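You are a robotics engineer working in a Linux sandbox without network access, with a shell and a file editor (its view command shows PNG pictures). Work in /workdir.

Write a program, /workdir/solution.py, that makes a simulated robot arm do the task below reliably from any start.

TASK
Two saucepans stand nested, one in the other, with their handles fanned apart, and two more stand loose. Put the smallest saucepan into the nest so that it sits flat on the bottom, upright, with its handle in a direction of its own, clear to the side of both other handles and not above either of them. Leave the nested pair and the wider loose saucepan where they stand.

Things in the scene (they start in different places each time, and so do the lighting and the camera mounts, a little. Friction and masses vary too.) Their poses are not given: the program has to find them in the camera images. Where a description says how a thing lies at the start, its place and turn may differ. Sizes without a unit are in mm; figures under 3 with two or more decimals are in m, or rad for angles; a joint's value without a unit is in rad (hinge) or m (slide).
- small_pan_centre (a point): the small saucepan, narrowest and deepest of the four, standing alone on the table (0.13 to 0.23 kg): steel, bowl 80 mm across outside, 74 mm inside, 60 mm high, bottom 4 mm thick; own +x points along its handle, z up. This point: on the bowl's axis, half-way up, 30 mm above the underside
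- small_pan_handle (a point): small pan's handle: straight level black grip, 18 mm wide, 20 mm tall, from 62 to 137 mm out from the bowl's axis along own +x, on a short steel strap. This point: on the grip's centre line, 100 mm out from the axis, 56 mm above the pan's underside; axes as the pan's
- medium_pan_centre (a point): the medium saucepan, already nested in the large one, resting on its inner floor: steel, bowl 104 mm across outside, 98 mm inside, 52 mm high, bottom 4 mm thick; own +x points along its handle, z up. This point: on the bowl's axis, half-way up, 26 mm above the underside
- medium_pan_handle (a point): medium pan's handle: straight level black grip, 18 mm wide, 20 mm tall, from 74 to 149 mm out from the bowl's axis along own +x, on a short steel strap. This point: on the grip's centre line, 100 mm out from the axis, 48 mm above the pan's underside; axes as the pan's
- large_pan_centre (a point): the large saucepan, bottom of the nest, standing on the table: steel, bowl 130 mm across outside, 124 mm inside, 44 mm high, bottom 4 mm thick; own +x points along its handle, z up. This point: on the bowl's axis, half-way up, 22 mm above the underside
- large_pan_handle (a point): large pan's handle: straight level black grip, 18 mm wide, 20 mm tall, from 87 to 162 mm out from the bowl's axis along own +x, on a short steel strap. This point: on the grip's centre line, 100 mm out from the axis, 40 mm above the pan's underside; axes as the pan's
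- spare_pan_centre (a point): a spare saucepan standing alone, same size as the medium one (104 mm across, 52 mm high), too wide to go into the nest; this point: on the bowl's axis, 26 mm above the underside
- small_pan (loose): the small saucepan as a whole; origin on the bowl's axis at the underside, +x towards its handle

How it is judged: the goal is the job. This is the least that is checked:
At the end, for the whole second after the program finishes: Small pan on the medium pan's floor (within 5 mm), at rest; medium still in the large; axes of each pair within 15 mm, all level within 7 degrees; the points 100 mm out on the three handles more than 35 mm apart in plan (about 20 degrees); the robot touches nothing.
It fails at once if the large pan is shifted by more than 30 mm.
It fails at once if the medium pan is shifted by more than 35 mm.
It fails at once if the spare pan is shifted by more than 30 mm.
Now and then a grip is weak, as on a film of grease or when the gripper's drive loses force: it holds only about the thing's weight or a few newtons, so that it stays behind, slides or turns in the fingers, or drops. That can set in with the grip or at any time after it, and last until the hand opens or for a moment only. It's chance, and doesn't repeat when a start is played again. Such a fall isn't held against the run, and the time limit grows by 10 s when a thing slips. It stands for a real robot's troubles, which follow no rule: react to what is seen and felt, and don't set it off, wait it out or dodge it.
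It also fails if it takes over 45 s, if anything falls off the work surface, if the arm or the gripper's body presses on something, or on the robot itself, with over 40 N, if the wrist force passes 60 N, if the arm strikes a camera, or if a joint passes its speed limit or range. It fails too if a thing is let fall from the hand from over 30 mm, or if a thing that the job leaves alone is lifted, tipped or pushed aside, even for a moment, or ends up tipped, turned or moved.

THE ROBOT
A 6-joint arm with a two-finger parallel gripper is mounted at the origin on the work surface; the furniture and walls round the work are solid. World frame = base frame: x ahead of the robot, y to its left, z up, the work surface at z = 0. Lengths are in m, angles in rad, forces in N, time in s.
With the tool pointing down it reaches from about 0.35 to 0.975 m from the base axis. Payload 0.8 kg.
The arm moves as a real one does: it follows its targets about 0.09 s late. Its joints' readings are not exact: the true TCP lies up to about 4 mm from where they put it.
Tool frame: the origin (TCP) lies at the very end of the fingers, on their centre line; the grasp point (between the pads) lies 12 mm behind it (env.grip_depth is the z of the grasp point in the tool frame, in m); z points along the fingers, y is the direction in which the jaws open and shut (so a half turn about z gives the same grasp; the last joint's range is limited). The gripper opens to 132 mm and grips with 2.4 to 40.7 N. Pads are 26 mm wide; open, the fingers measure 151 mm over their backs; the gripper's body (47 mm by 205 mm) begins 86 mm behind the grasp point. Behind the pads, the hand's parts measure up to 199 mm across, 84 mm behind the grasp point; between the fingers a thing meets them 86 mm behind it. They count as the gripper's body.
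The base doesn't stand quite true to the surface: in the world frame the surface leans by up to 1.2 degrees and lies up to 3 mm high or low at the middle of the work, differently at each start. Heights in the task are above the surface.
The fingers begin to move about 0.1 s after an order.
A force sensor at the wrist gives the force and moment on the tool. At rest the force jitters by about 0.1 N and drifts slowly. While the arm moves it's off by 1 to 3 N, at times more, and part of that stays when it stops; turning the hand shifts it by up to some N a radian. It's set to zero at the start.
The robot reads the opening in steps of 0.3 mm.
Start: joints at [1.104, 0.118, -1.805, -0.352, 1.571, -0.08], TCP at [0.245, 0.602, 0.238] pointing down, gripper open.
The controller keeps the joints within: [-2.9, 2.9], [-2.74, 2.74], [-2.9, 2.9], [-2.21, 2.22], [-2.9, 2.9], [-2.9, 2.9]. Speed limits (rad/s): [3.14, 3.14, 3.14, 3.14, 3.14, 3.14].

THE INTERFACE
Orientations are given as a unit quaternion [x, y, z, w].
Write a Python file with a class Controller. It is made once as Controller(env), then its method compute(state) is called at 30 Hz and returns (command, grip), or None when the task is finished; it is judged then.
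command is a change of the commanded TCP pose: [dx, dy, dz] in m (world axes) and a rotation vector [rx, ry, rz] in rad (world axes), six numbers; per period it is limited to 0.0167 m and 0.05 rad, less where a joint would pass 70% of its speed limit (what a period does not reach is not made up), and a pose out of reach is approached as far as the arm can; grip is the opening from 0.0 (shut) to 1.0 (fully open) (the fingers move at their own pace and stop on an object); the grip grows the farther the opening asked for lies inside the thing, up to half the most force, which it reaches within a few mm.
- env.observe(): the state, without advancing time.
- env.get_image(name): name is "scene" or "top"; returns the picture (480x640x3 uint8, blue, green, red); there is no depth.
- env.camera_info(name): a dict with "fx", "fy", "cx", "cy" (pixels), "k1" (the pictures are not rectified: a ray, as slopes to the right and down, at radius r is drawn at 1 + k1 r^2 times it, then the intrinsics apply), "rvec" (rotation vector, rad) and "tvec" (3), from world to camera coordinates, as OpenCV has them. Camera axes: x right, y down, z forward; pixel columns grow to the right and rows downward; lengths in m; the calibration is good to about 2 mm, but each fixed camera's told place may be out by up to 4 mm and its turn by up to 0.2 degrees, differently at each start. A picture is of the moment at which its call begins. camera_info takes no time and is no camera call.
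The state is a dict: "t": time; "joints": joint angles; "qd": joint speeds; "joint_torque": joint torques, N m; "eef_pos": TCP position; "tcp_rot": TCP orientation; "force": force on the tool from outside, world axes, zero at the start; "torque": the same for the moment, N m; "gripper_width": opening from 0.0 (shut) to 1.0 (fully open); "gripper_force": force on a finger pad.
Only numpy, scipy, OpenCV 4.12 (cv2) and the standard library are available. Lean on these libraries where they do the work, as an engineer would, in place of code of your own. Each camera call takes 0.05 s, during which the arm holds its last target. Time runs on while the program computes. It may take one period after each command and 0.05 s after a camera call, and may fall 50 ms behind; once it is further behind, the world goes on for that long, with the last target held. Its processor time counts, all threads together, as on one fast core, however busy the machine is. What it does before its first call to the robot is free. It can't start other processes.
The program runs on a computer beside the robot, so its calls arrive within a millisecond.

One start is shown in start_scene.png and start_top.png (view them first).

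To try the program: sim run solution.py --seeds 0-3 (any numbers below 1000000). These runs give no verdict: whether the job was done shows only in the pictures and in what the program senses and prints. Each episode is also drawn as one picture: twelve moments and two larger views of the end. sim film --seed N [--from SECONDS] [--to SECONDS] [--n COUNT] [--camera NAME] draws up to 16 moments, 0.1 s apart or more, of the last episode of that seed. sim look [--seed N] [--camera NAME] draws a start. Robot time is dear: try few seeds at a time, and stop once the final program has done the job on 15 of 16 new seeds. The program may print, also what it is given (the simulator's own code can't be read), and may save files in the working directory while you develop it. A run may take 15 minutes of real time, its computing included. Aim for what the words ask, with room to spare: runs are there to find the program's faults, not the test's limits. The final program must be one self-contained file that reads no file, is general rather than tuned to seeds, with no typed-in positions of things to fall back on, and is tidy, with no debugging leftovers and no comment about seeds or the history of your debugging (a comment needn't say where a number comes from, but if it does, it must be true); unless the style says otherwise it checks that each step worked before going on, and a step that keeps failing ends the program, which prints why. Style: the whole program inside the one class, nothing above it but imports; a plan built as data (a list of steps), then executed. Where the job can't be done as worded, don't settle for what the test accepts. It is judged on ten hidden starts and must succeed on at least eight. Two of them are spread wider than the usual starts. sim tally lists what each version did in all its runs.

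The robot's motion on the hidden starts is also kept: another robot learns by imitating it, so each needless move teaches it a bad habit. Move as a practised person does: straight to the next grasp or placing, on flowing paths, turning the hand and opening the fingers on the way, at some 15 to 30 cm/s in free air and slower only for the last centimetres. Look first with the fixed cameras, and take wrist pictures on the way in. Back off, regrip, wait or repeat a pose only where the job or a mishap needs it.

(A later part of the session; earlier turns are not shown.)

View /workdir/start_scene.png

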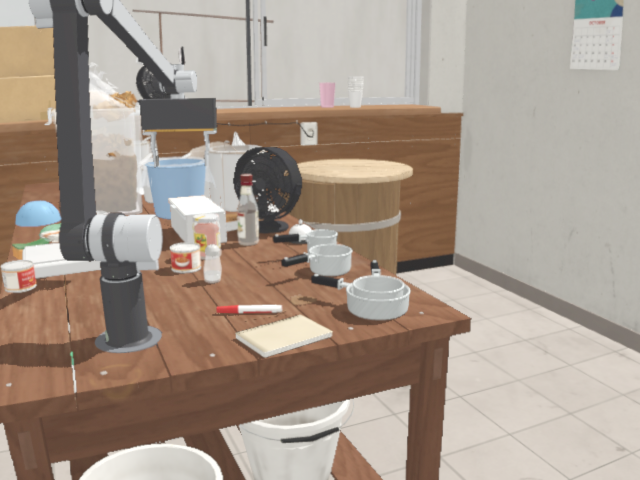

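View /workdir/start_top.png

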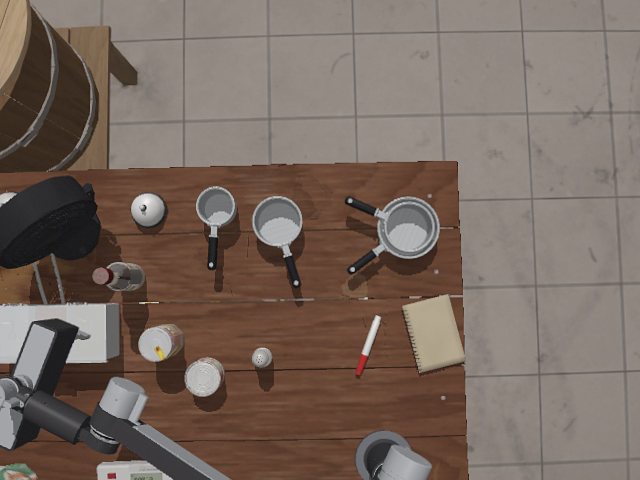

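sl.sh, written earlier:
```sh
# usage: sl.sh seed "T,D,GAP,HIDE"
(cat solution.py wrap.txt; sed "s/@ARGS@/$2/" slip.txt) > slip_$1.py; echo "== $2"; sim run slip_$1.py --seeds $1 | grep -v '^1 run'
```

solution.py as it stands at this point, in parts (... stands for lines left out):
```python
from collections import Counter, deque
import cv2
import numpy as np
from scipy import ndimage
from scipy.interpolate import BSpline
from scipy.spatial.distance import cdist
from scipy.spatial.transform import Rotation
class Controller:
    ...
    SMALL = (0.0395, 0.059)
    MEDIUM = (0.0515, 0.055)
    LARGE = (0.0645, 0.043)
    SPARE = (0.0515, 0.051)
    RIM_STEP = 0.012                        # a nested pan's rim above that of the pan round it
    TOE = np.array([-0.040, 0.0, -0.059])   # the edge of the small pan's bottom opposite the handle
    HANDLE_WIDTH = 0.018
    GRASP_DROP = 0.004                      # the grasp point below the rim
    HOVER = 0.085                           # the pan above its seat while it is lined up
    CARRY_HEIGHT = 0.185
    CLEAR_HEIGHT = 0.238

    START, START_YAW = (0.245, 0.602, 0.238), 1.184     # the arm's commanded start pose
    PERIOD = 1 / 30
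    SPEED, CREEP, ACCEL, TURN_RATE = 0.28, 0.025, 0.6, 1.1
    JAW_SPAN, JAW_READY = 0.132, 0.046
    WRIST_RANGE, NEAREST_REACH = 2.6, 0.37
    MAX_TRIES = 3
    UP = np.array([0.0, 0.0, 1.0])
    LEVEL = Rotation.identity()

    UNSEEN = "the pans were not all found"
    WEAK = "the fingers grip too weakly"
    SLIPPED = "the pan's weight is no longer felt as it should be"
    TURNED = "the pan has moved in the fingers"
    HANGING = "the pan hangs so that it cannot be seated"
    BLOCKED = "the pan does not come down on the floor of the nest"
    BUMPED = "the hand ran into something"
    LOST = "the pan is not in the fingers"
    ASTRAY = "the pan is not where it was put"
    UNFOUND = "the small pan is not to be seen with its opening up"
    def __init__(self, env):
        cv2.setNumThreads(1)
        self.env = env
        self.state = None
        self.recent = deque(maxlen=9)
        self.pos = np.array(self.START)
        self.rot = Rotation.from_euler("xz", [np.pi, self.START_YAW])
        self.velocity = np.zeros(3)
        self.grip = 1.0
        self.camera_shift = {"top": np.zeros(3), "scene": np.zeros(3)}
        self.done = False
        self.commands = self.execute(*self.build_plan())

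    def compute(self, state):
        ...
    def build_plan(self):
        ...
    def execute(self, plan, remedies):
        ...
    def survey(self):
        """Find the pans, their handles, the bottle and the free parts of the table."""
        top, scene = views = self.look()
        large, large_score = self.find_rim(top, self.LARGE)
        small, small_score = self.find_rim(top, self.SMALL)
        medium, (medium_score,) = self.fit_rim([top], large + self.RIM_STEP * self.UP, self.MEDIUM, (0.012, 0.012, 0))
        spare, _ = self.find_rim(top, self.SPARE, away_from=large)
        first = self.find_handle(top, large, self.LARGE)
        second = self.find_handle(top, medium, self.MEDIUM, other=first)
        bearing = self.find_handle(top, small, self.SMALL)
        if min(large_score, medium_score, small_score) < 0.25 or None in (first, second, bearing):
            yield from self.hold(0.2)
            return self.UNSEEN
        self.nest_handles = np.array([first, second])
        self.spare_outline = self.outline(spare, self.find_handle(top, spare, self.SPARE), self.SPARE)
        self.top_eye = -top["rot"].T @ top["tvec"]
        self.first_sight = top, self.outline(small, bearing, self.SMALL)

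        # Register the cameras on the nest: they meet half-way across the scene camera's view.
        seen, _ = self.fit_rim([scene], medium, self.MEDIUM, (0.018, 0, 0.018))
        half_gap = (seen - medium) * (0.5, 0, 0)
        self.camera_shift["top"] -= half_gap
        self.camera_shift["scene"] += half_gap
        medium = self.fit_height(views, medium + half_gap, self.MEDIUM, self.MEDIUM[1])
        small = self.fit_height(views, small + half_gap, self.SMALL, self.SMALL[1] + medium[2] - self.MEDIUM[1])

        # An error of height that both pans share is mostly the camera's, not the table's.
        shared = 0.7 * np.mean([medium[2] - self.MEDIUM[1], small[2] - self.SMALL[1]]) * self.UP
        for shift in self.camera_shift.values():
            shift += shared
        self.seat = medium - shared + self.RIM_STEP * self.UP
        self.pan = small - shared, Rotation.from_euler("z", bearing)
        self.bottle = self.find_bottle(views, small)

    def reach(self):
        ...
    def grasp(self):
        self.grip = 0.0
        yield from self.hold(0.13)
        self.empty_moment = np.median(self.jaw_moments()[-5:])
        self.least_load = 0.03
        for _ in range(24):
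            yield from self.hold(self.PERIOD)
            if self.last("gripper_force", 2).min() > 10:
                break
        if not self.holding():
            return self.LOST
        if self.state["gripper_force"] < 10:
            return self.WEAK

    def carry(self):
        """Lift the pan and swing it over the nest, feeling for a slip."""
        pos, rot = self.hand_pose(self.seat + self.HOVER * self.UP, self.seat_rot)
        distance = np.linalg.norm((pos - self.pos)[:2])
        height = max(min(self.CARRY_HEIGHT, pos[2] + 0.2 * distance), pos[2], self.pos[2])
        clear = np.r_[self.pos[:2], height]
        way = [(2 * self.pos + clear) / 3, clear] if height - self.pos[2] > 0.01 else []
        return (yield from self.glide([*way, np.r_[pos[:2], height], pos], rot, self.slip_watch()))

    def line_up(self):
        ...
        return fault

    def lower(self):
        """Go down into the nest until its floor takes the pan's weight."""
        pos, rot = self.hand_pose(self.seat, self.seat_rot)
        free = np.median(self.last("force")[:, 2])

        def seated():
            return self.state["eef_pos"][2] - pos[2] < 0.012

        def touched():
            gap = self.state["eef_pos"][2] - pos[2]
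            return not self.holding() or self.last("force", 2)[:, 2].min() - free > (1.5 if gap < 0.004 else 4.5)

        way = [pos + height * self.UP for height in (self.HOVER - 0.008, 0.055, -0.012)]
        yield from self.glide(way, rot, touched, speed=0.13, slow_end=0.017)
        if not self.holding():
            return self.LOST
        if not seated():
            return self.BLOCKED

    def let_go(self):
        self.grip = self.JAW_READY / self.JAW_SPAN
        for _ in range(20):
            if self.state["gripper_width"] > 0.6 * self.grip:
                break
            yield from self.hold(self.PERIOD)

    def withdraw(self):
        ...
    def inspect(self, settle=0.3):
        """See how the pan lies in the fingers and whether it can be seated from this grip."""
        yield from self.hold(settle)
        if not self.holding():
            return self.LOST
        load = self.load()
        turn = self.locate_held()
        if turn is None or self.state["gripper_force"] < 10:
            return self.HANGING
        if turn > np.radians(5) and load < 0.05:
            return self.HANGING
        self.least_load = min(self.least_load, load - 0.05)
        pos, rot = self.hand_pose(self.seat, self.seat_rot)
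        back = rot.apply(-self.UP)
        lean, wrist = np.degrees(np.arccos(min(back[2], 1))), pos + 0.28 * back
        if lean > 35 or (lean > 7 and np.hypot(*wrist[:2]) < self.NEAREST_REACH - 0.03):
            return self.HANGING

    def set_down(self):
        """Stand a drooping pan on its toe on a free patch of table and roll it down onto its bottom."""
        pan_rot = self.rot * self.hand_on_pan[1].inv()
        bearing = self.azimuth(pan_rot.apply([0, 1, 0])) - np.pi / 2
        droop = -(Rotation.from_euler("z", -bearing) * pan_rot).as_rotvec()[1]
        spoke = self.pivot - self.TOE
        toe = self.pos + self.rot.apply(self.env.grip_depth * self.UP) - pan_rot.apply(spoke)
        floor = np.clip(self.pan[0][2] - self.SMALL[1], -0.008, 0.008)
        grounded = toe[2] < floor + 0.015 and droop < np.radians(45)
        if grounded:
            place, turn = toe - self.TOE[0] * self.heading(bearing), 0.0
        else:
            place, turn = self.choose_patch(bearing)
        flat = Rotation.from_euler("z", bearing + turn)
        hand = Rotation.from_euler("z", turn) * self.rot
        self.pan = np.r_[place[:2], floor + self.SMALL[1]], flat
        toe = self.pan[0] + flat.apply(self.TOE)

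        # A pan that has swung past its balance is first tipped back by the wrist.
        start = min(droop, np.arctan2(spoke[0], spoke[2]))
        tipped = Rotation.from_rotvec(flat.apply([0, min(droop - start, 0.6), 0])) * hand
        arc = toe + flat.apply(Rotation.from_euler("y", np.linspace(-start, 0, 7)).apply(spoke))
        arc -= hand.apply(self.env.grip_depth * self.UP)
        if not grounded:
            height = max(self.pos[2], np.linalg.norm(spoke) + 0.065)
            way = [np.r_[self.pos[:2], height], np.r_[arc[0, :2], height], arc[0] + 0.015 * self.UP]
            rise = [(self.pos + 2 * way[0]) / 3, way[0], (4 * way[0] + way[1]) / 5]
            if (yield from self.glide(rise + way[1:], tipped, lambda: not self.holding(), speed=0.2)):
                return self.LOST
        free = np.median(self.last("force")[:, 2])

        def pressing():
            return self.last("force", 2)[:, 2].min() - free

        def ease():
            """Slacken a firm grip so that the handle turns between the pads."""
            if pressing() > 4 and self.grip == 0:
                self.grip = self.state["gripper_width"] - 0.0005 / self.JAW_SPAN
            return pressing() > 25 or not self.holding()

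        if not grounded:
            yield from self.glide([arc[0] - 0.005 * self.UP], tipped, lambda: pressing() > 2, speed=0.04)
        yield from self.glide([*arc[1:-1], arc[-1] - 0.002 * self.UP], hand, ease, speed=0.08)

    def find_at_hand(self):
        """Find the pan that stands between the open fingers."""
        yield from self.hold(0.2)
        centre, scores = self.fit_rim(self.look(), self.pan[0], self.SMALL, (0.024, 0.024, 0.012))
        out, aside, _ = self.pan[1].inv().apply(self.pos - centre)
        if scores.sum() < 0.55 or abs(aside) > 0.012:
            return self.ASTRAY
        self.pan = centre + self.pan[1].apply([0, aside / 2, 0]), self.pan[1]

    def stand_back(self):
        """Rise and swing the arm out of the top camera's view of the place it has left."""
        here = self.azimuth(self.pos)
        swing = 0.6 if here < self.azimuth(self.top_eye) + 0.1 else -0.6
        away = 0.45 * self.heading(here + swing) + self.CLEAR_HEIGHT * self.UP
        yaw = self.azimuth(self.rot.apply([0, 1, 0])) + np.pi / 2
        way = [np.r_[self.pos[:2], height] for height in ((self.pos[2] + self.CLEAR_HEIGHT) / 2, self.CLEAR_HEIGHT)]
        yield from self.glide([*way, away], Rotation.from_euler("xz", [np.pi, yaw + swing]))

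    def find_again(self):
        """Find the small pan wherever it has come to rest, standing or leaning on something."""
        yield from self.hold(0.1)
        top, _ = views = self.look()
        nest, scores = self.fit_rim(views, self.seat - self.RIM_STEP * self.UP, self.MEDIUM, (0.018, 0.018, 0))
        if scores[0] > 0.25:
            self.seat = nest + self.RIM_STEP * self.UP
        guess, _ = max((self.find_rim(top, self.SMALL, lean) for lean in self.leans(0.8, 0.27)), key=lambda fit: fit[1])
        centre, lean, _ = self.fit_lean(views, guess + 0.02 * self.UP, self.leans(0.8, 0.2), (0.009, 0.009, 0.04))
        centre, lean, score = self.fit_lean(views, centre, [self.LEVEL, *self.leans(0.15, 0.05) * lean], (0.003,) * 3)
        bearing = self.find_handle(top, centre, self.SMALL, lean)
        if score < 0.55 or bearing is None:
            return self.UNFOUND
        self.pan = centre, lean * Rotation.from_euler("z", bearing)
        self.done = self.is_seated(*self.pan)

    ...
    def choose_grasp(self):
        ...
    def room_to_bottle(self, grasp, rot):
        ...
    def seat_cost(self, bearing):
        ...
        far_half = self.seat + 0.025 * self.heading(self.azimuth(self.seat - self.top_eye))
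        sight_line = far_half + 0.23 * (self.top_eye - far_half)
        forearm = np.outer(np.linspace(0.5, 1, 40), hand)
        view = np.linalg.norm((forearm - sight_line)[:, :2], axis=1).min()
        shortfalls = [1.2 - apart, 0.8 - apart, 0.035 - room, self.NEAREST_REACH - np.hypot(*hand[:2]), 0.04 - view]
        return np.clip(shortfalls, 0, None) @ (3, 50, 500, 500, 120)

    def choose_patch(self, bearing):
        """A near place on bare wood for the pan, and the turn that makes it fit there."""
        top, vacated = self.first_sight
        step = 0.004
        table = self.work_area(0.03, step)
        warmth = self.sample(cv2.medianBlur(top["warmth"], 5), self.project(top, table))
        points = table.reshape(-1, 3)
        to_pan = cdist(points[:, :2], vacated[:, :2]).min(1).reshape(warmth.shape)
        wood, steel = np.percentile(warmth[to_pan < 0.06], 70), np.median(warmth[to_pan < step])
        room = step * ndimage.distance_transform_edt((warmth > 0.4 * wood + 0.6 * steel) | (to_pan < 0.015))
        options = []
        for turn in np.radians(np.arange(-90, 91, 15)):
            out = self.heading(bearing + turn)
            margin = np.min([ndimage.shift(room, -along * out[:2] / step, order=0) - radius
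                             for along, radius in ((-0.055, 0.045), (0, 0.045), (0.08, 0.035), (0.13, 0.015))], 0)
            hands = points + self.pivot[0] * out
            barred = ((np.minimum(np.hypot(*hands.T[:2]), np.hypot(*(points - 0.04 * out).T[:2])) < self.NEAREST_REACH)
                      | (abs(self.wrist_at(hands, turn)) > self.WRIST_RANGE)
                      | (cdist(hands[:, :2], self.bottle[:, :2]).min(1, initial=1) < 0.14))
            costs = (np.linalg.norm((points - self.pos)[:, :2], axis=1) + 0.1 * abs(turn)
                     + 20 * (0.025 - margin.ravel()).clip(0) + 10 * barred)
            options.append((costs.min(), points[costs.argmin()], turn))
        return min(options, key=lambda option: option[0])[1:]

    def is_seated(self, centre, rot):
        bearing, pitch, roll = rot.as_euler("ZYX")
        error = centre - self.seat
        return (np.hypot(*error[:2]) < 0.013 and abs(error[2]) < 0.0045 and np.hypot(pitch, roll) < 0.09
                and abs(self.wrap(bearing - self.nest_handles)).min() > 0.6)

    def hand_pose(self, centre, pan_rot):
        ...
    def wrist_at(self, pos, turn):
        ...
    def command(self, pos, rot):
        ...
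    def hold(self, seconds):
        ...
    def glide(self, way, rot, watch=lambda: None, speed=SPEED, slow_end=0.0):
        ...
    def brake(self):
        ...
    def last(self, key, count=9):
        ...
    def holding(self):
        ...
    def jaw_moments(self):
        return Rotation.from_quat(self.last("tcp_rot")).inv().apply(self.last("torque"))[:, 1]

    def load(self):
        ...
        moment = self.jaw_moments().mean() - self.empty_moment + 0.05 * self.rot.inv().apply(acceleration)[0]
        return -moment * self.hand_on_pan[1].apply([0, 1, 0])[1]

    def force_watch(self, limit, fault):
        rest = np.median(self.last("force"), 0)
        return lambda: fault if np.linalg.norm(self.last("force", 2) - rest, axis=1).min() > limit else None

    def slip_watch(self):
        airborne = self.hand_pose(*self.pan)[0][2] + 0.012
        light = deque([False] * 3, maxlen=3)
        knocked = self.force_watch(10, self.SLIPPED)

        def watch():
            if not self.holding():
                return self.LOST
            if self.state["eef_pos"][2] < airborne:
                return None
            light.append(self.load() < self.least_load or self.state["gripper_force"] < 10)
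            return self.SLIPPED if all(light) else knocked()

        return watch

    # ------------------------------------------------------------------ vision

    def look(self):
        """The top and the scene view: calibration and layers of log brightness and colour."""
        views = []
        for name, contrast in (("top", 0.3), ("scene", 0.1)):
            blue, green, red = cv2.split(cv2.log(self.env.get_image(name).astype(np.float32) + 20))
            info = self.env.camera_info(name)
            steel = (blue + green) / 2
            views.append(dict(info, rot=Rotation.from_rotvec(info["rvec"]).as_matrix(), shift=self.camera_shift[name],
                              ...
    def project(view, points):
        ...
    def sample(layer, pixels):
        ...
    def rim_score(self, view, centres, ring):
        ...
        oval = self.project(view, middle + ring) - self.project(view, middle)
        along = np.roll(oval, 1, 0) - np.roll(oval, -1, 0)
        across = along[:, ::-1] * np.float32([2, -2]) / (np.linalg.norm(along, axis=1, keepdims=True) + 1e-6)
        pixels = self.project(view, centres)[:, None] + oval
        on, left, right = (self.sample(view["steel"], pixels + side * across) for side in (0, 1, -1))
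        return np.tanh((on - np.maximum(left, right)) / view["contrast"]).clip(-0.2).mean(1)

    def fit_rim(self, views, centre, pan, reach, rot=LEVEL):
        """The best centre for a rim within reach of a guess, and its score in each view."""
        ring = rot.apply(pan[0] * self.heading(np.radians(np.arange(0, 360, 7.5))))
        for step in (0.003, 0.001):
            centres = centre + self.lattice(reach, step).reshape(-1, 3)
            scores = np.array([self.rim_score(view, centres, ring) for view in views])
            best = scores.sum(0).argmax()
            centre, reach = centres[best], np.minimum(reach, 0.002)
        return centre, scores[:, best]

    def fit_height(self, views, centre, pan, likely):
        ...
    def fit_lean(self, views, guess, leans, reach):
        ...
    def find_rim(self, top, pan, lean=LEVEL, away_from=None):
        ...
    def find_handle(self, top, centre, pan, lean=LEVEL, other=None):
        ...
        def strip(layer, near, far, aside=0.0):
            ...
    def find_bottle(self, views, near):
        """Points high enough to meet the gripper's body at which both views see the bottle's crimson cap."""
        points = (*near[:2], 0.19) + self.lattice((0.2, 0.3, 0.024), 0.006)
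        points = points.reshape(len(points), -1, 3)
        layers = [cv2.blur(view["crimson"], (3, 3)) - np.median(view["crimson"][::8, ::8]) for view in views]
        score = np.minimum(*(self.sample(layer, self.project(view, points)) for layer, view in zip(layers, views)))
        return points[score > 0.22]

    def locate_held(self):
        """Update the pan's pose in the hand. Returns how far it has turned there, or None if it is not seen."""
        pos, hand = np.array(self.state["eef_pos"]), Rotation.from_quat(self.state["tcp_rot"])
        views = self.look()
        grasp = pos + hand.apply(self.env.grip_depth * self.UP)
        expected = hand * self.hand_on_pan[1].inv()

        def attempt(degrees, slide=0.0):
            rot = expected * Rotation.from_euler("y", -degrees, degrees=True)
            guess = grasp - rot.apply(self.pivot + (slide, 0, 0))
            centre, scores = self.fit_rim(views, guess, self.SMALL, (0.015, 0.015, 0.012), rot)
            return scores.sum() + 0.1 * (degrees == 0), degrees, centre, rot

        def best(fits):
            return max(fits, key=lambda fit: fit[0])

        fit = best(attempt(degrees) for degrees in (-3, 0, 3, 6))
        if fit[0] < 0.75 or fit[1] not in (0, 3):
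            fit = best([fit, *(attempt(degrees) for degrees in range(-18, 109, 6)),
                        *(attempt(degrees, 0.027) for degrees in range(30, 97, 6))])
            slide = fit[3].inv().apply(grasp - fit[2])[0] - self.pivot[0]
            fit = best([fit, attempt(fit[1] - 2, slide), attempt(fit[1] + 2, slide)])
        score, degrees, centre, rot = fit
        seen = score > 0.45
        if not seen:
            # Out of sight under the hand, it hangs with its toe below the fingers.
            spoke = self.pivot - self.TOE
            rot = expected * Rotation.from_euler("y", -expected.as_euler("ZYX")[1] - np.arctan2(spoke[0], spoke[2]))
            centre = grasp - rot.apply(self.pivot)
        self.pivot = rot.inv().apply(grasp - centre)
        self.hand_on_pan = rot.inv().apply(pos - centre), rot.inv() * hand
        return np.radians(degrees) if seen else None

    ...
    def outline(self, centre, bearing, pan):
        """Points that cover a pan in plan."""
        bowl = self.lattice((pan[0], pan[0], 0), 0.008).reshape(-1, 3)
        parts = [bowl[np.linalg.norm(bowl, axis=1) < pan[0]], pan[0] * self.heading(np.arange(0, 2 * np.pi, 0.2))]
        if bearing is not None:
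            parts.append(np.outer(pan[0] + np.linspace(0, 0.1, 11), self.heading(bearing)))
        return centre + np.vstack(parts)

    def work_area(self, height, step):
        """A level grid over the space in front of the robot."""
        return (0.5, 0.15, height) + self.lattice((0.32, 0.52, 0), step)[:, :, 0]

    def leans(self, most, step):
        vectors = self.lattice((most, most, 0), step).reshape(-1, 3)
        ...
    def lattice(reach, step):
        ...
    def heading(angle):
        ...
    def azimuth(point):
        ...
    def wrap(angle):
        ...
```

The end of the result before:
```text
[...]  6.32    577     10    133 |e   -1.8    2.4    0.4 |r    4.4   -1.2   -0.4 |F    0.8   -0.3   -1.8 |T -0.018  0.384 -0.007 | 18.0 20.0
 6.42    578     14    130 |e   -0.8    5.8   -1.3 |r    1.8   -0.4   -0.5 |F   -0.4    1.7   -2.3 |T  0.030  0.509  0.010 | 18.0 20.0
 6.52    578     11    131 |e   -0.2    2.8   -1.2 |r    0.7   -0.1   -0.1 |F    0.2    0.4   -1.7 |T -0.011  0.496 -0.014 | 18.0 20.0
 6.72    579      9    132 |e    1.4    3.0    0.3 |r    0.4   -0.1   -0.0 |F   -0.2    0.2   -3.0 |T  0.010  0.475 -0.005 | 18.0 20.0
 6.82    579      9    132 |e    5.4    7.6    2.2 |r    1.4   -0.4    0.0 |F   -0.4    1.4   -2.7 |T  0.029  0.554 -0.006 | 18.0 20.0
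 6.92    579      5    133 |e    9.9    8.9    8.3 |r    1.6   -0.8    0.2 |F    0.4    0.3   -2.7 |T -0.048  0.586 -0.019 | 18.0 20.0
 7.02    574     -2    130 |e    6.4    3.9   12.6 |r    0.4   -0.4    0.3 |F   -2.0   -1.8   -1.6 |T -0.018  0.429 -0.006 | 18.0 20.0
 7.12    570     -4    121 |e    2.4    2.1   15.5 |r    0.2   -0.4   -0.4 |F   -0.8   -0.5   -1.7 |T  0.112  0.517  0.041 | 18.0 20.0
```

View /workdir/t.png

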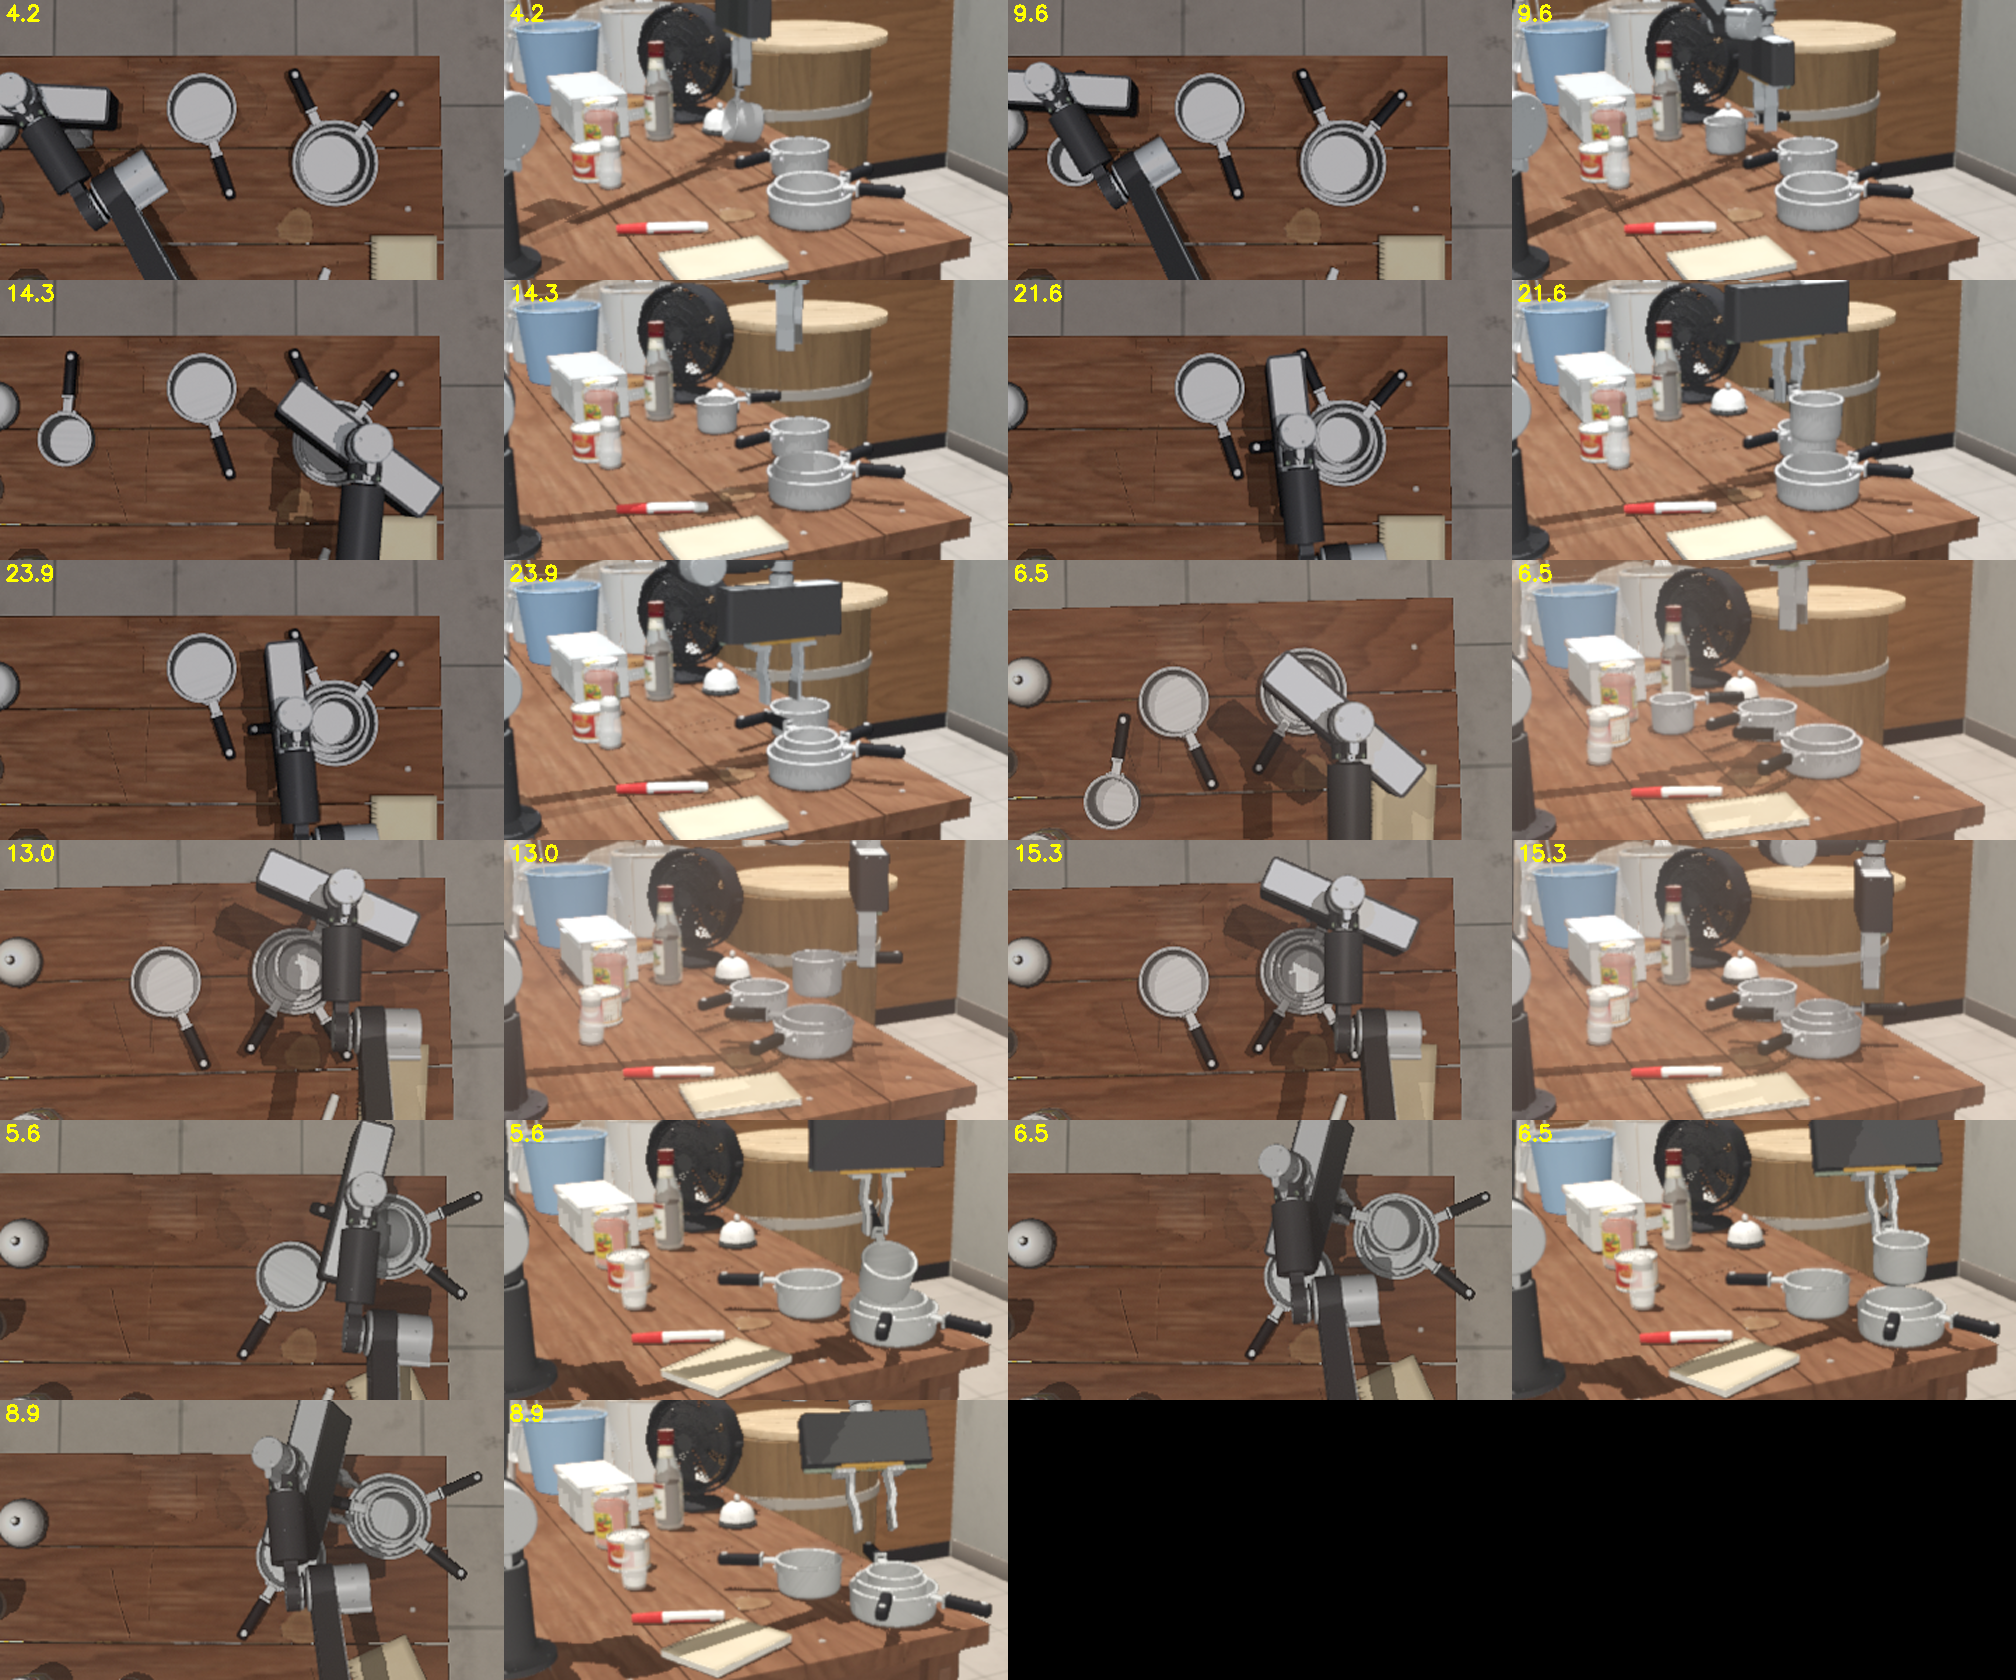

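```bash
cd /workdir; cat > an3.py <<'E'
import pickle,glob,numpy as np
for f in sorted(glob.glob('data/r_*')):
    st=pickle.load(open(f,'rb'))['st']
    F=np.array([s.get('real',s['gripper_force']) for s in st]);z=np.array([s['eef_pos'][2] for s in st])
    i0=int(np.argmax(F>10));i1=next(i for i in range(i0,len(st)) if z[i]>z[i0]+.004);i2=next((i for i in range(i1,len(st)) if st[i]['grip']>0.2),len(st))
    print(f[7:-4],'median %.2f min %.2f max %.2f'%(np.median(F[i1:i2]),F[i1:i2].min(),F[i1:i2].max()), F[i0:i2].round(1) if '6396071559' in f else '')
E
python3 an3.py
python3 - <<'E'
s=open('solution.py').read()
def rep(a,b):
    global s
    assert s.count(a)==1,a
    s=s.replace(a,b)
rep("HOVER = 0.085 ","HOVER = 0.095 ")
rep("CARRY_HEIGHT = 0.185","CARRY_HEIGHT = 0.170")
rep("speed=0.13, slow_end","speed=0.15, slow_end")
rep('''        return Rotation.from_quat(self.last("tcp_rot")).inv().apply(self.last("torque"))[:, 1]
''','''        """Recent moments about the jaws' axis, less that of the hand's own weight when it leans."""
        to_hand = Rotation.from_quat(self.last("tcp_rot")).inv()
        return to_hand.apply(self.last("torque"))[:, 1] + 0.85 * to_hand.apply(self.UP)[:, 0]
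''')
rep('''    def fit_rim(self, views, centre, pan, reach, rot=LEVEL):
        """The best centre for a rim within reach of a guess, and its score in each view."""
''','''    def fit_rim(self, views, guess, pan, reach, rot=LEVEL):
        """The best centre for a rim within reach of a guess, and its score in each view; nearness breaks ties."""
        centre, spread = guess, max(0.015, *reach)
''')
rep("best = scores.sum(0).argmax()","best = (scores.sum(0) - 0.07 * np.square((centres - guess) / spread).sum(1)).argmax()")
rep('''        guess, _ = max((self.find_rim(top, self.SMALL, lean) for lean in self.leans(0.8, 0.27)), key=lambda fit: fit[1])
''','''        guess, score = self.find_rim(top, self.SMALL)
        if score < 0.45:
            fits = [self.find_rim(top, self.SMALL, lean) for lean in self.leans(0.8, 0.27)]
            guess, _ = max(fits, key=lambda fit: fit[1])
''')
rep('''        here = self.azimuth(self.pos)
        swing = 0.6 if here < self.azimuth(self.top_eye) + 0.1 else -0.6
        away = 0.45 * self.heading(here + swing) + self.CLEAR_HEIGHT * self.UP
''','''        here, radius = self.azimuth(self.pos), np.clip(np.hypot(*self.pos[:2]), 0.42, 0.56)
        if self.pos[2] < self.CLEAR_HEIGHT - 0.001:
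            self.retreat_side = 1 if here < self.azimuth(self.top_eye) else -1
        swing = np.clip(here + self.retreat_side * 0.28 / radius, -0.6, 1.15) - here
        away = radius * self.heading(here + swing) + self.CLEAR_HEIGHT * self.UP
''')
rep('''        self.done = False
''','''        self.retreat_side = 1
        self.done = False
''')
a=s.index("    def set_down(self)");b=s.index("    def find_at_hand")
s=s[:a]+'''    def set_down(self):
        """Stand a drooping pan on its toe on a free patch of table and roll it down onto its bottom."""
        pan_rot = self.rot * self.hand_on_pan[1].inv()
        bearing, droop = self.bearing_and_droop(pan_rot)
        spoke = self.pivot - self.TOE
        toe = self.pos + self.rot.apply(self.env.grip_depth * self.UP) - pan_rot.apply(spoke)
        floor = np.clip(self.pan[0][2] - self.SMALL[1], -0.008, 0.008)
        grounded = toe[2] < floor + 0.015 and droop < np.radians(45)
        place, turn = (toe - self.TOE[0] * self.heading(bearing), 0.0) if grounded else self.choose_patch(bearing)
        flat = Rotation.from_euler("z", bearing + turn)
        hand = Rotation.from_euler("z", turn) * self.rot
        self.pan = np.r_[place[:2], floor + self.SMALL[1]], flat

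        # The hand arcs about the toe. A pan that has swung past its balance is first tipped back by the wrist.
        start = min(droop, np.arctan2(spoke[0], spoke[2]))
        tipped = Rotation.from_rotvec(flat.apply([0, min(droop - start, 0.6), 0])) * hand
        spokes = Rotation.from_euler("y", np.linspace(-start, 0, 7)[:, None]).apply(spoke)
        arc = self.pan[0] + flat.apply(self.TOE + spokes) - hand.apply(self.env.grip_depth * self.UP)

        def dropped():
            return not self.holding()

        def pressing():
            return self.last("force", 2)[:, 2].min() - free

        def ease():
            """Slacken a firm grip so that the handle turns between the pads."""
            if pressing() > 4 and self.grip == 0:
                self.grip = self.state["gripper_width"] - 0.0005 / self.JAW_SPAN
            return pressing() > 25 or dropped()

        free = np.median(self.last("force")[:, 2])
        if not grounded:
            open_way = self.room_at(np.linspace(self.pos, arc[0], 30)[10:]).min() > 0.045 and toe[2] < floor + 0.03
            height = max(self.pos[2], floor + np.linalg.norm(spoke) + (0.005 if open_way else 0.065))
            risen, above = np.r_[self.pos[:2], height], np.r_[arc[0, :2], height]
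            way = [(self.pos + 2 * risen) / 3, *np.linspace(risen, above, 6), arc[0] + 0.015 * self.UP]
            if (yield from self.glide(way, tipped, dropped, speed=0.2)):
                return self.LOST
            yield from self.glide([arc[0] - 0.005 * self.UP], tipped, lambda: pressing() > 2, speed=0.04)
        if (yield from self.glide([*arc[1:-1], arc[-1] - 0.002 * self.UP], hand, ease, speed=0.1)):
            return self.ASTRAY

'''+s[b:]
a=s.index("    def choose_patch(self");b=s.index("    def is_seated")
s=s[:a]+'''    def choose_patch(self, bearing):
        """A near place on bare wood for the pan, and the turn that makes it fit there."""
        places = self.work_area(0.0, 0.008).reshape(-1, 3)
        footprint = (-0.055, 0.045), (0.0, 0.045), (0.08, 0.035), (0.13, 0.015)     # discs along the handle's line
        options = []
        for turn in np.radians(np.arange(-90, 91, 15)):
            out = self.heading(bearing + turn)
            margin = np.min([self.room_at(places + along * out) - radius for along, radius in footprint], 0)
            toes, hands = (places + self.TOE[0] * out)[:, :2], (places + self.pivot[0] * out)[:, :2]
            barred = ((np.linalg.norm([toes, hands], axis=2).min(0) < self.NEAREST_REACH)
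                      | (abs(self.wrist_at(hands, turn)) > self.WRIST_RANGE)
                      | (cdist(hands, self.bottle[:, :2]).min(1, initial=1) < 0.14))
            costs = (np.linalg.norm(toes - self.pos[:2], axis=1) + 0.1 * abs(turn)
                     + 20 * (0.02 - margin).clip(0) + 10 * barred)
            options.append((costs.min(), places[costs.argmin()], turn))
        return min(options, key=lambda option: option[0])[1:]

'''+s[b:]
rep('''        self.first_sight = top, self.outline(small, bearing, self.SMALL)
''','''        self.room_at = self.map_free_table(top, self.outline(small, bearing, self.SMALL))
''')
rep('''    def locate_held(self):''','''    def map_free_table(self, top, vacated):
        """A function giving the distance from points to whatever is neither bare wood nor the small pan."""
        step = 0.004
        table = self.work_area(0.04, step)

        def cells(points):
            return (points - table[0, 0])[:, :2].T / step

        warmth = self.sample(cv2.medianBlur(top["warmth"], 5), self.project(top, table))
        elsewhere = np.ones(warmth.shape, bool)
        elsewhere.flat[np.ravel_multi_index(cells(vacated).round().astype(int), warmth.shape, mode="clip")] = False
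        to_pan = step * ndimage.distance_transform_edt(elsewhere)
        wood, steel = np.percentile(warmth[to_pan < 0.06], 70), np.median(warmth[~elsewhere])
        room = step * ndimage.distance_transform_edt((warmth > 0.4 * wood + 0.6 * steel) | (to_pan < 0.018))
        return lambda points: ndimage.map_coordinates(room, cells(points), order=1)

    def locate_held(self):''')
rep('''-expected.as_euler("ZYX")[1] - np.arctan2(spoke[0], spoke[2]))''','''droop - np.arctan2(spoke[0], spoke[2]))''')
rep('''            spoke = self.pivot - self.TOE
            rot =''','''            spoke, (_, droop) = self.pivot - self.TOE, self.bearing_and_droop(expected)
            rot =''')
rep('''    def work_area(self''','''    def bearing_and_droop(self, pan_rot):
        """The direction of a held pan's handle in plan, and the angle by which its bowl hangs down."""
        bearing = self.azimuth(pan_rot.apply([0, 1, 0])) - np.pi / 2
        return bearing, -(Rotation.from_euler("z", -bearing) * pan_rot).as_rotvec()[1]

    def work_area(self''')
open('solution.py','w').write(s)
E
```

```text
6218964939 median 20.29 min 20.28 max 20.33 
6218964976 median 20.31 min 20.30 max 20.32 
6218966108 median 20.33 min 20.33 max 20.34 
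6218966770 median 20.31 min 20.26 max 20.32 
6230139788 median 20.33 min 20.32 max 20.35 
6230458196 median 20.30 min 20.30 max 20.31 
6230889625 median 20.28 min 20.23 max 20.29 
6237108765 median 20.26 min 20.26 max 20.35 
6344798456 median 1.94 min 1.15 max 4.37 
6396071559 median 0.00 min 0.00 max 5.14 [19.7 20.3 20.3 20.3 20.4  7.6  5.6  5.3  5.1  5.2  5.1  5.1  5.1  5.1
  0.   0.   0.   0.   0. ]
6428104676 median 20.35 min 1.99 max 20.36 
8525744595 median 20.31 min 20.27 max 20.35 
8525751670 median 20.32 min 20.32 max 20.35 
8525789759 median 20.26 min 20.26 max 20.30 
8744837515 median 20.33 min 20.32 max 20.34 
8744844475 median 20.21 min 20.20 max 20.22 
8744853291 median 20.25 min 20.24 max 20.26 
8744862283 median 20.35 min 20.34 max 20.35 
8758713804 median 20.34 min 19.29 max 20.35 
8758717679 median 20.30 min 20.29 max 20.30
```

```bash
cd /workdir; python3 - <<'E'
s=open('solution.py').read()
def rep(a,b):
    global s
    assert s.count(a)==1,a
    s=s.replace(a,b)
a=s.index("    def slip_watch(self");b=s.index("    # ------------------------------------------------------------------ vision")
s=s[:a]+'''    def lift(self):
        return self.state["eef_pos"][2] - self.grasp_height

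    def slip_watch(self):
        """A slip shows as a dip in the pads' force, or as a loss of the pan's moment."""
        light = deque([False] * 3, maxlen=3)
        knocked = self.force_watch(10, self.SLIPPED)

        def watch():
            if not self.holding():
                return self.LOST
            dip = self.last("gripper_force").max() - self.state["gripper_force"]
            if self.lift() < 0.01:
                return self.SLIPPED if dip > 5 else None
            light.append(self.load() < self.least_load)
            return self.SLIPPED if dip > 0.5 or all(light) else knocked()

        return watch

'''+s[b:]
rep('''        self.least_load = 0.03
''','''        self.grasp_height, self.least_load = self.pos[2], 0.025
''')
rep('''        self.least_load = min(self.least_load, load - 0.05)
''','''        if self.lift() > 0.02:
            self.least_load = min(self.least_load, load - 0.06)
''')
rep('''SLIPPED = "the pan's weight is no longer felt as it should be"''','''SLIPPED = "the pan was felt to slip"''')
rep('''        clear = np.r_[self.pos[:2], height]
        way = [(2 * self.pos + clear) / 3, clear] if height - self.pos[2] > 0.01 else []
''','''        sag = ((self.rot * self.hand_on_pan[1].inv()).apply(self.pivot - self.TOE) - self.pivot + self.TOE)[2]
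        clear = np.r_[self.pos[:2], height + np.clip(sag, 0, distance)]
        way = [(2 * self.pos + clear) / 3, clear] if clear[2] - self.pos[2] > 0.01 else []
''')
a=s.index("        def seated():");b=s.index("    def let_go")
s=s[:a]+'''        def watch():
            gap = self.state["eef_pos"][2] - pos[2]
            pads = self.last("gripper_force", 3)
            if not self.holding():
                return self.LOST
            if gap > 0.045 and pads[-1] > max(15, pads.min() + 0.5):     # caught again while still above the rim
                return self.SLIPPED
            if self.last("force", 2)[:, 2].min() - free > (1.5 if gap < 0.004 else 4.5):
                return self.BLOCKED if gap > 0.022 else self.LANDED

        way = [pos + height * self.UP for height in (self.HOVER - 0.008, 0.06, -0.012)]
        event = yield from self.glide(way, rot, watch, speed=0.15, slow_end=0.017)
        return None if event == self.LANDED else event

'''+s[b:]
rep('''    UNSEEN = "the pans''','''    LANDED = "the pan rests on the floor of the nest"
    UNSEEN = "the pans''')
open('solution.py','w').write(s)
s=open('slip.txt').read()
s=s.replace("max(r[1], GAP / 132)","max(r[1], (GAP if st['t'] - s._t0 > T + .1 else 17.9) / 132)")
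open('slip.txt','w').write(s)
E
(bash sl.sh 36 "1.1,0.35,19,0" >o1 & bash sl.sh 37 "1.3,99,17.9,0" >o2 & bash sl.sh 38 "2.2,99,17.9,0" >o3 & wait; bash sl.sh 39 "1.3,0.35,19,0" > o4); cat o1 o2 o3 o4
```

```text
== 1.1,0.35,19,0
seed 36: ran (16.54 s, 0.41 s of it while the program computed)
  peaks (forces smoothed over 0.04 s; joint_speed as a share of its limit): {'wrist_N': 3.97, 'joint_speed': 0.41}
  printed:
    /workdir/data/r_6810620252.pkl
     grasp t=0.0 pan [0.482 0.248 0.061] [-174.    0.    0.] seat [ 0.492 -0.075  0.069] -174 others [112.  50.] out 0.082 lean 0.0 bottle 41
    3.8 s, carry: the pan was felt to slip
     held t=4.1 0.0 [ 0.081 -0.004 -0.004] load now/min/med [ 0.112 -0.024  0.01 ]
    4.6 s, carry: the pan was felt to slip
    4.9 s, inspect: the pan is not in the fingers
     seated? t=7.4 [-56.  314.   -7.4] [0.673 0.256]
     grasp t=7.4 pan [0.436 0.239 0.062] [-178.    0.    0.] seat [ 0.492 -0.075  0.069] -178 others [112.  50.] out 0.082 lean 0.0 bottle 41
     held t=12.9 0.0 [ 0.082 -0.001 -0.002] load now/min/med [0.138 0.02  0.126]
     seated? t=15.1 [4. 0. 0.] [0.348 0.782]
    The small pan stands in the nest.
seed 36 drawn, picture: /workdir/pics/film_25_36.png
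== 1.3,99,17.9,0
seed 37: ran (16.68 s, 0.45 s of it while the program computed)
  peaks (forces smoothed over 0.04 s; joint_speed as a share of its limit): {'wrist_N': 17.75, 'joint_speed': 0.48}
  printed:
    /workdir/data/r_6810619870.pkl
     grasp t=0.0 pan [0.405 0.428 0.052] [-71.   0.   0.] seat [ 0.546 -0.014  0.069] -146 others [  2. -75.] out 0.082 lean 0.0 bottle 29
    4.5 s, carry: the pan was felt to slip
     held t=4.8 None [ 0.082 -0.    -0.004] load now/min/med [0.099 0.062 0.107]
    4.8 s, inspect: the pan hangs so that it cannot be seated
     patch (array([0.412, 0.102, 0.   ]), np.float64(0.2617993877991494))
     grasp t=9.3 pan [0.412 0.114 0.06 ] [-82.   0.   0.] seat [ 0.546 -0.014  0.069] -147 others [  2. -75.] out 0.082 lean 0.0 bottle 29
     held t=12.4 8 [ 0.084 -0.001 -0.007] load now/min/med [0.113 0.028 0.113]
    12.4 s, line_up: the pan has moved in the fingers
     held t=13.1 0.0 [ 0.083 -0.    -0.01 ] load now/min/med [0.132 0.028 0.113]
     seated? t=15.3 [6. 1. 1.] [0.341 0.662]
    The small pan stands in the nest.
seed 37 drawn, picture: /workdir/pics/film_24_37.png
== 2.2,99,17.9,0
seed 38: ran (17.11 s, 0.31 s of it while the program computed)
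  peaks (forces smoothed over 0.04 s; joint_speed as a share of its limit): {'wrist_N': 7.2, 'joint_speed': 0.43}
  printed:
    /workdir/data/r_6810619801.pkl
     grasp t=0.0 pan [0.451 0.348 0.055] [-72.   0.   0.] seat [ 0.469 -0.028  0.069] -172 others [-100.  -31.] out 0.082 lean 0.0 bottle 39
    5.7 s, carry: the pan was felt to slip
     held t=6.0 46 [ 0.093 -0.     0.005] load now/min/med [0.063 0.063 0.134]
    6.0 s, inspect: the pan hangs so that it cannot be seated
     patch (array([0.452, 0.11 , 0.   ]), np.float64(0.0))
     grasp t=10.8 pan [0.432 0.105 0.059] [-162.    0.    0.] seat [ 0.469 -0.028  0.069] -167 others [-100.  -31.] out 0.082 lean 0.0 bottle 39
     held t=13.4 0.0 [ 0.082  0.001 -0.004] load now/min/med [0.148 0.078 0.113]
     seated? t=15.7 [3. 0. 0.] [0.679 0.897]
    The small pan stands in the nest.
seed 38 drawn, picture: /workdir/pics/film_26_38.png
== 1.3,0.35,19,0
seed 39: ran (13.14 s, 0.41 s of it while the program computed)
  peaks (forces smoothed over 0.04 s; joint_speed as a share of its limit): {'wrist_N': 9.8, 'joint_speed': 0.53}
  printed:
    /workdir/data/r_6849468833.pkl
     grasp t=0.0 pan [0.567 0.401 0.064] [-86.   0.   0.] seat [ 0.501 -0.079  0.064] 179 others [ -36. -110.] out 0.082 lean 0.0 bottle 45
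    4.9 s, carry: the pan was felt to slip
    5.2 s, inspect: the pan is not in the fingers
     seated? t=7.7 [ 81.  332.   -1.6] [0.659 0.199]
     grasp t=7.7 pan [0.582 0.253 0.062] [-116.    0.    0.] seat [ 0.501 -0.079  0.064] 179 others [ -36. -110.] out 0.082 lean 0.0 bottle 45
    10.8 s, carry: the pan was felt to slip
     held t=11.1 0.0 [ 0.076 -0.004  0.008] load now/min/med [-0.268 -0.268 -0.095]
    11.3 s, carry: the pan was felt to slip
     held t=11.6 0.0 [ 0.076 -0.004  0.008] load now/min/med [-0.508 -0.508 -0.268]
    11.8 s, carry: the pan was felt to slip
    Giving up: the pan was felt to slip.
seed 39 drawn, picture: /workdir/pics/film_27_39.png
```

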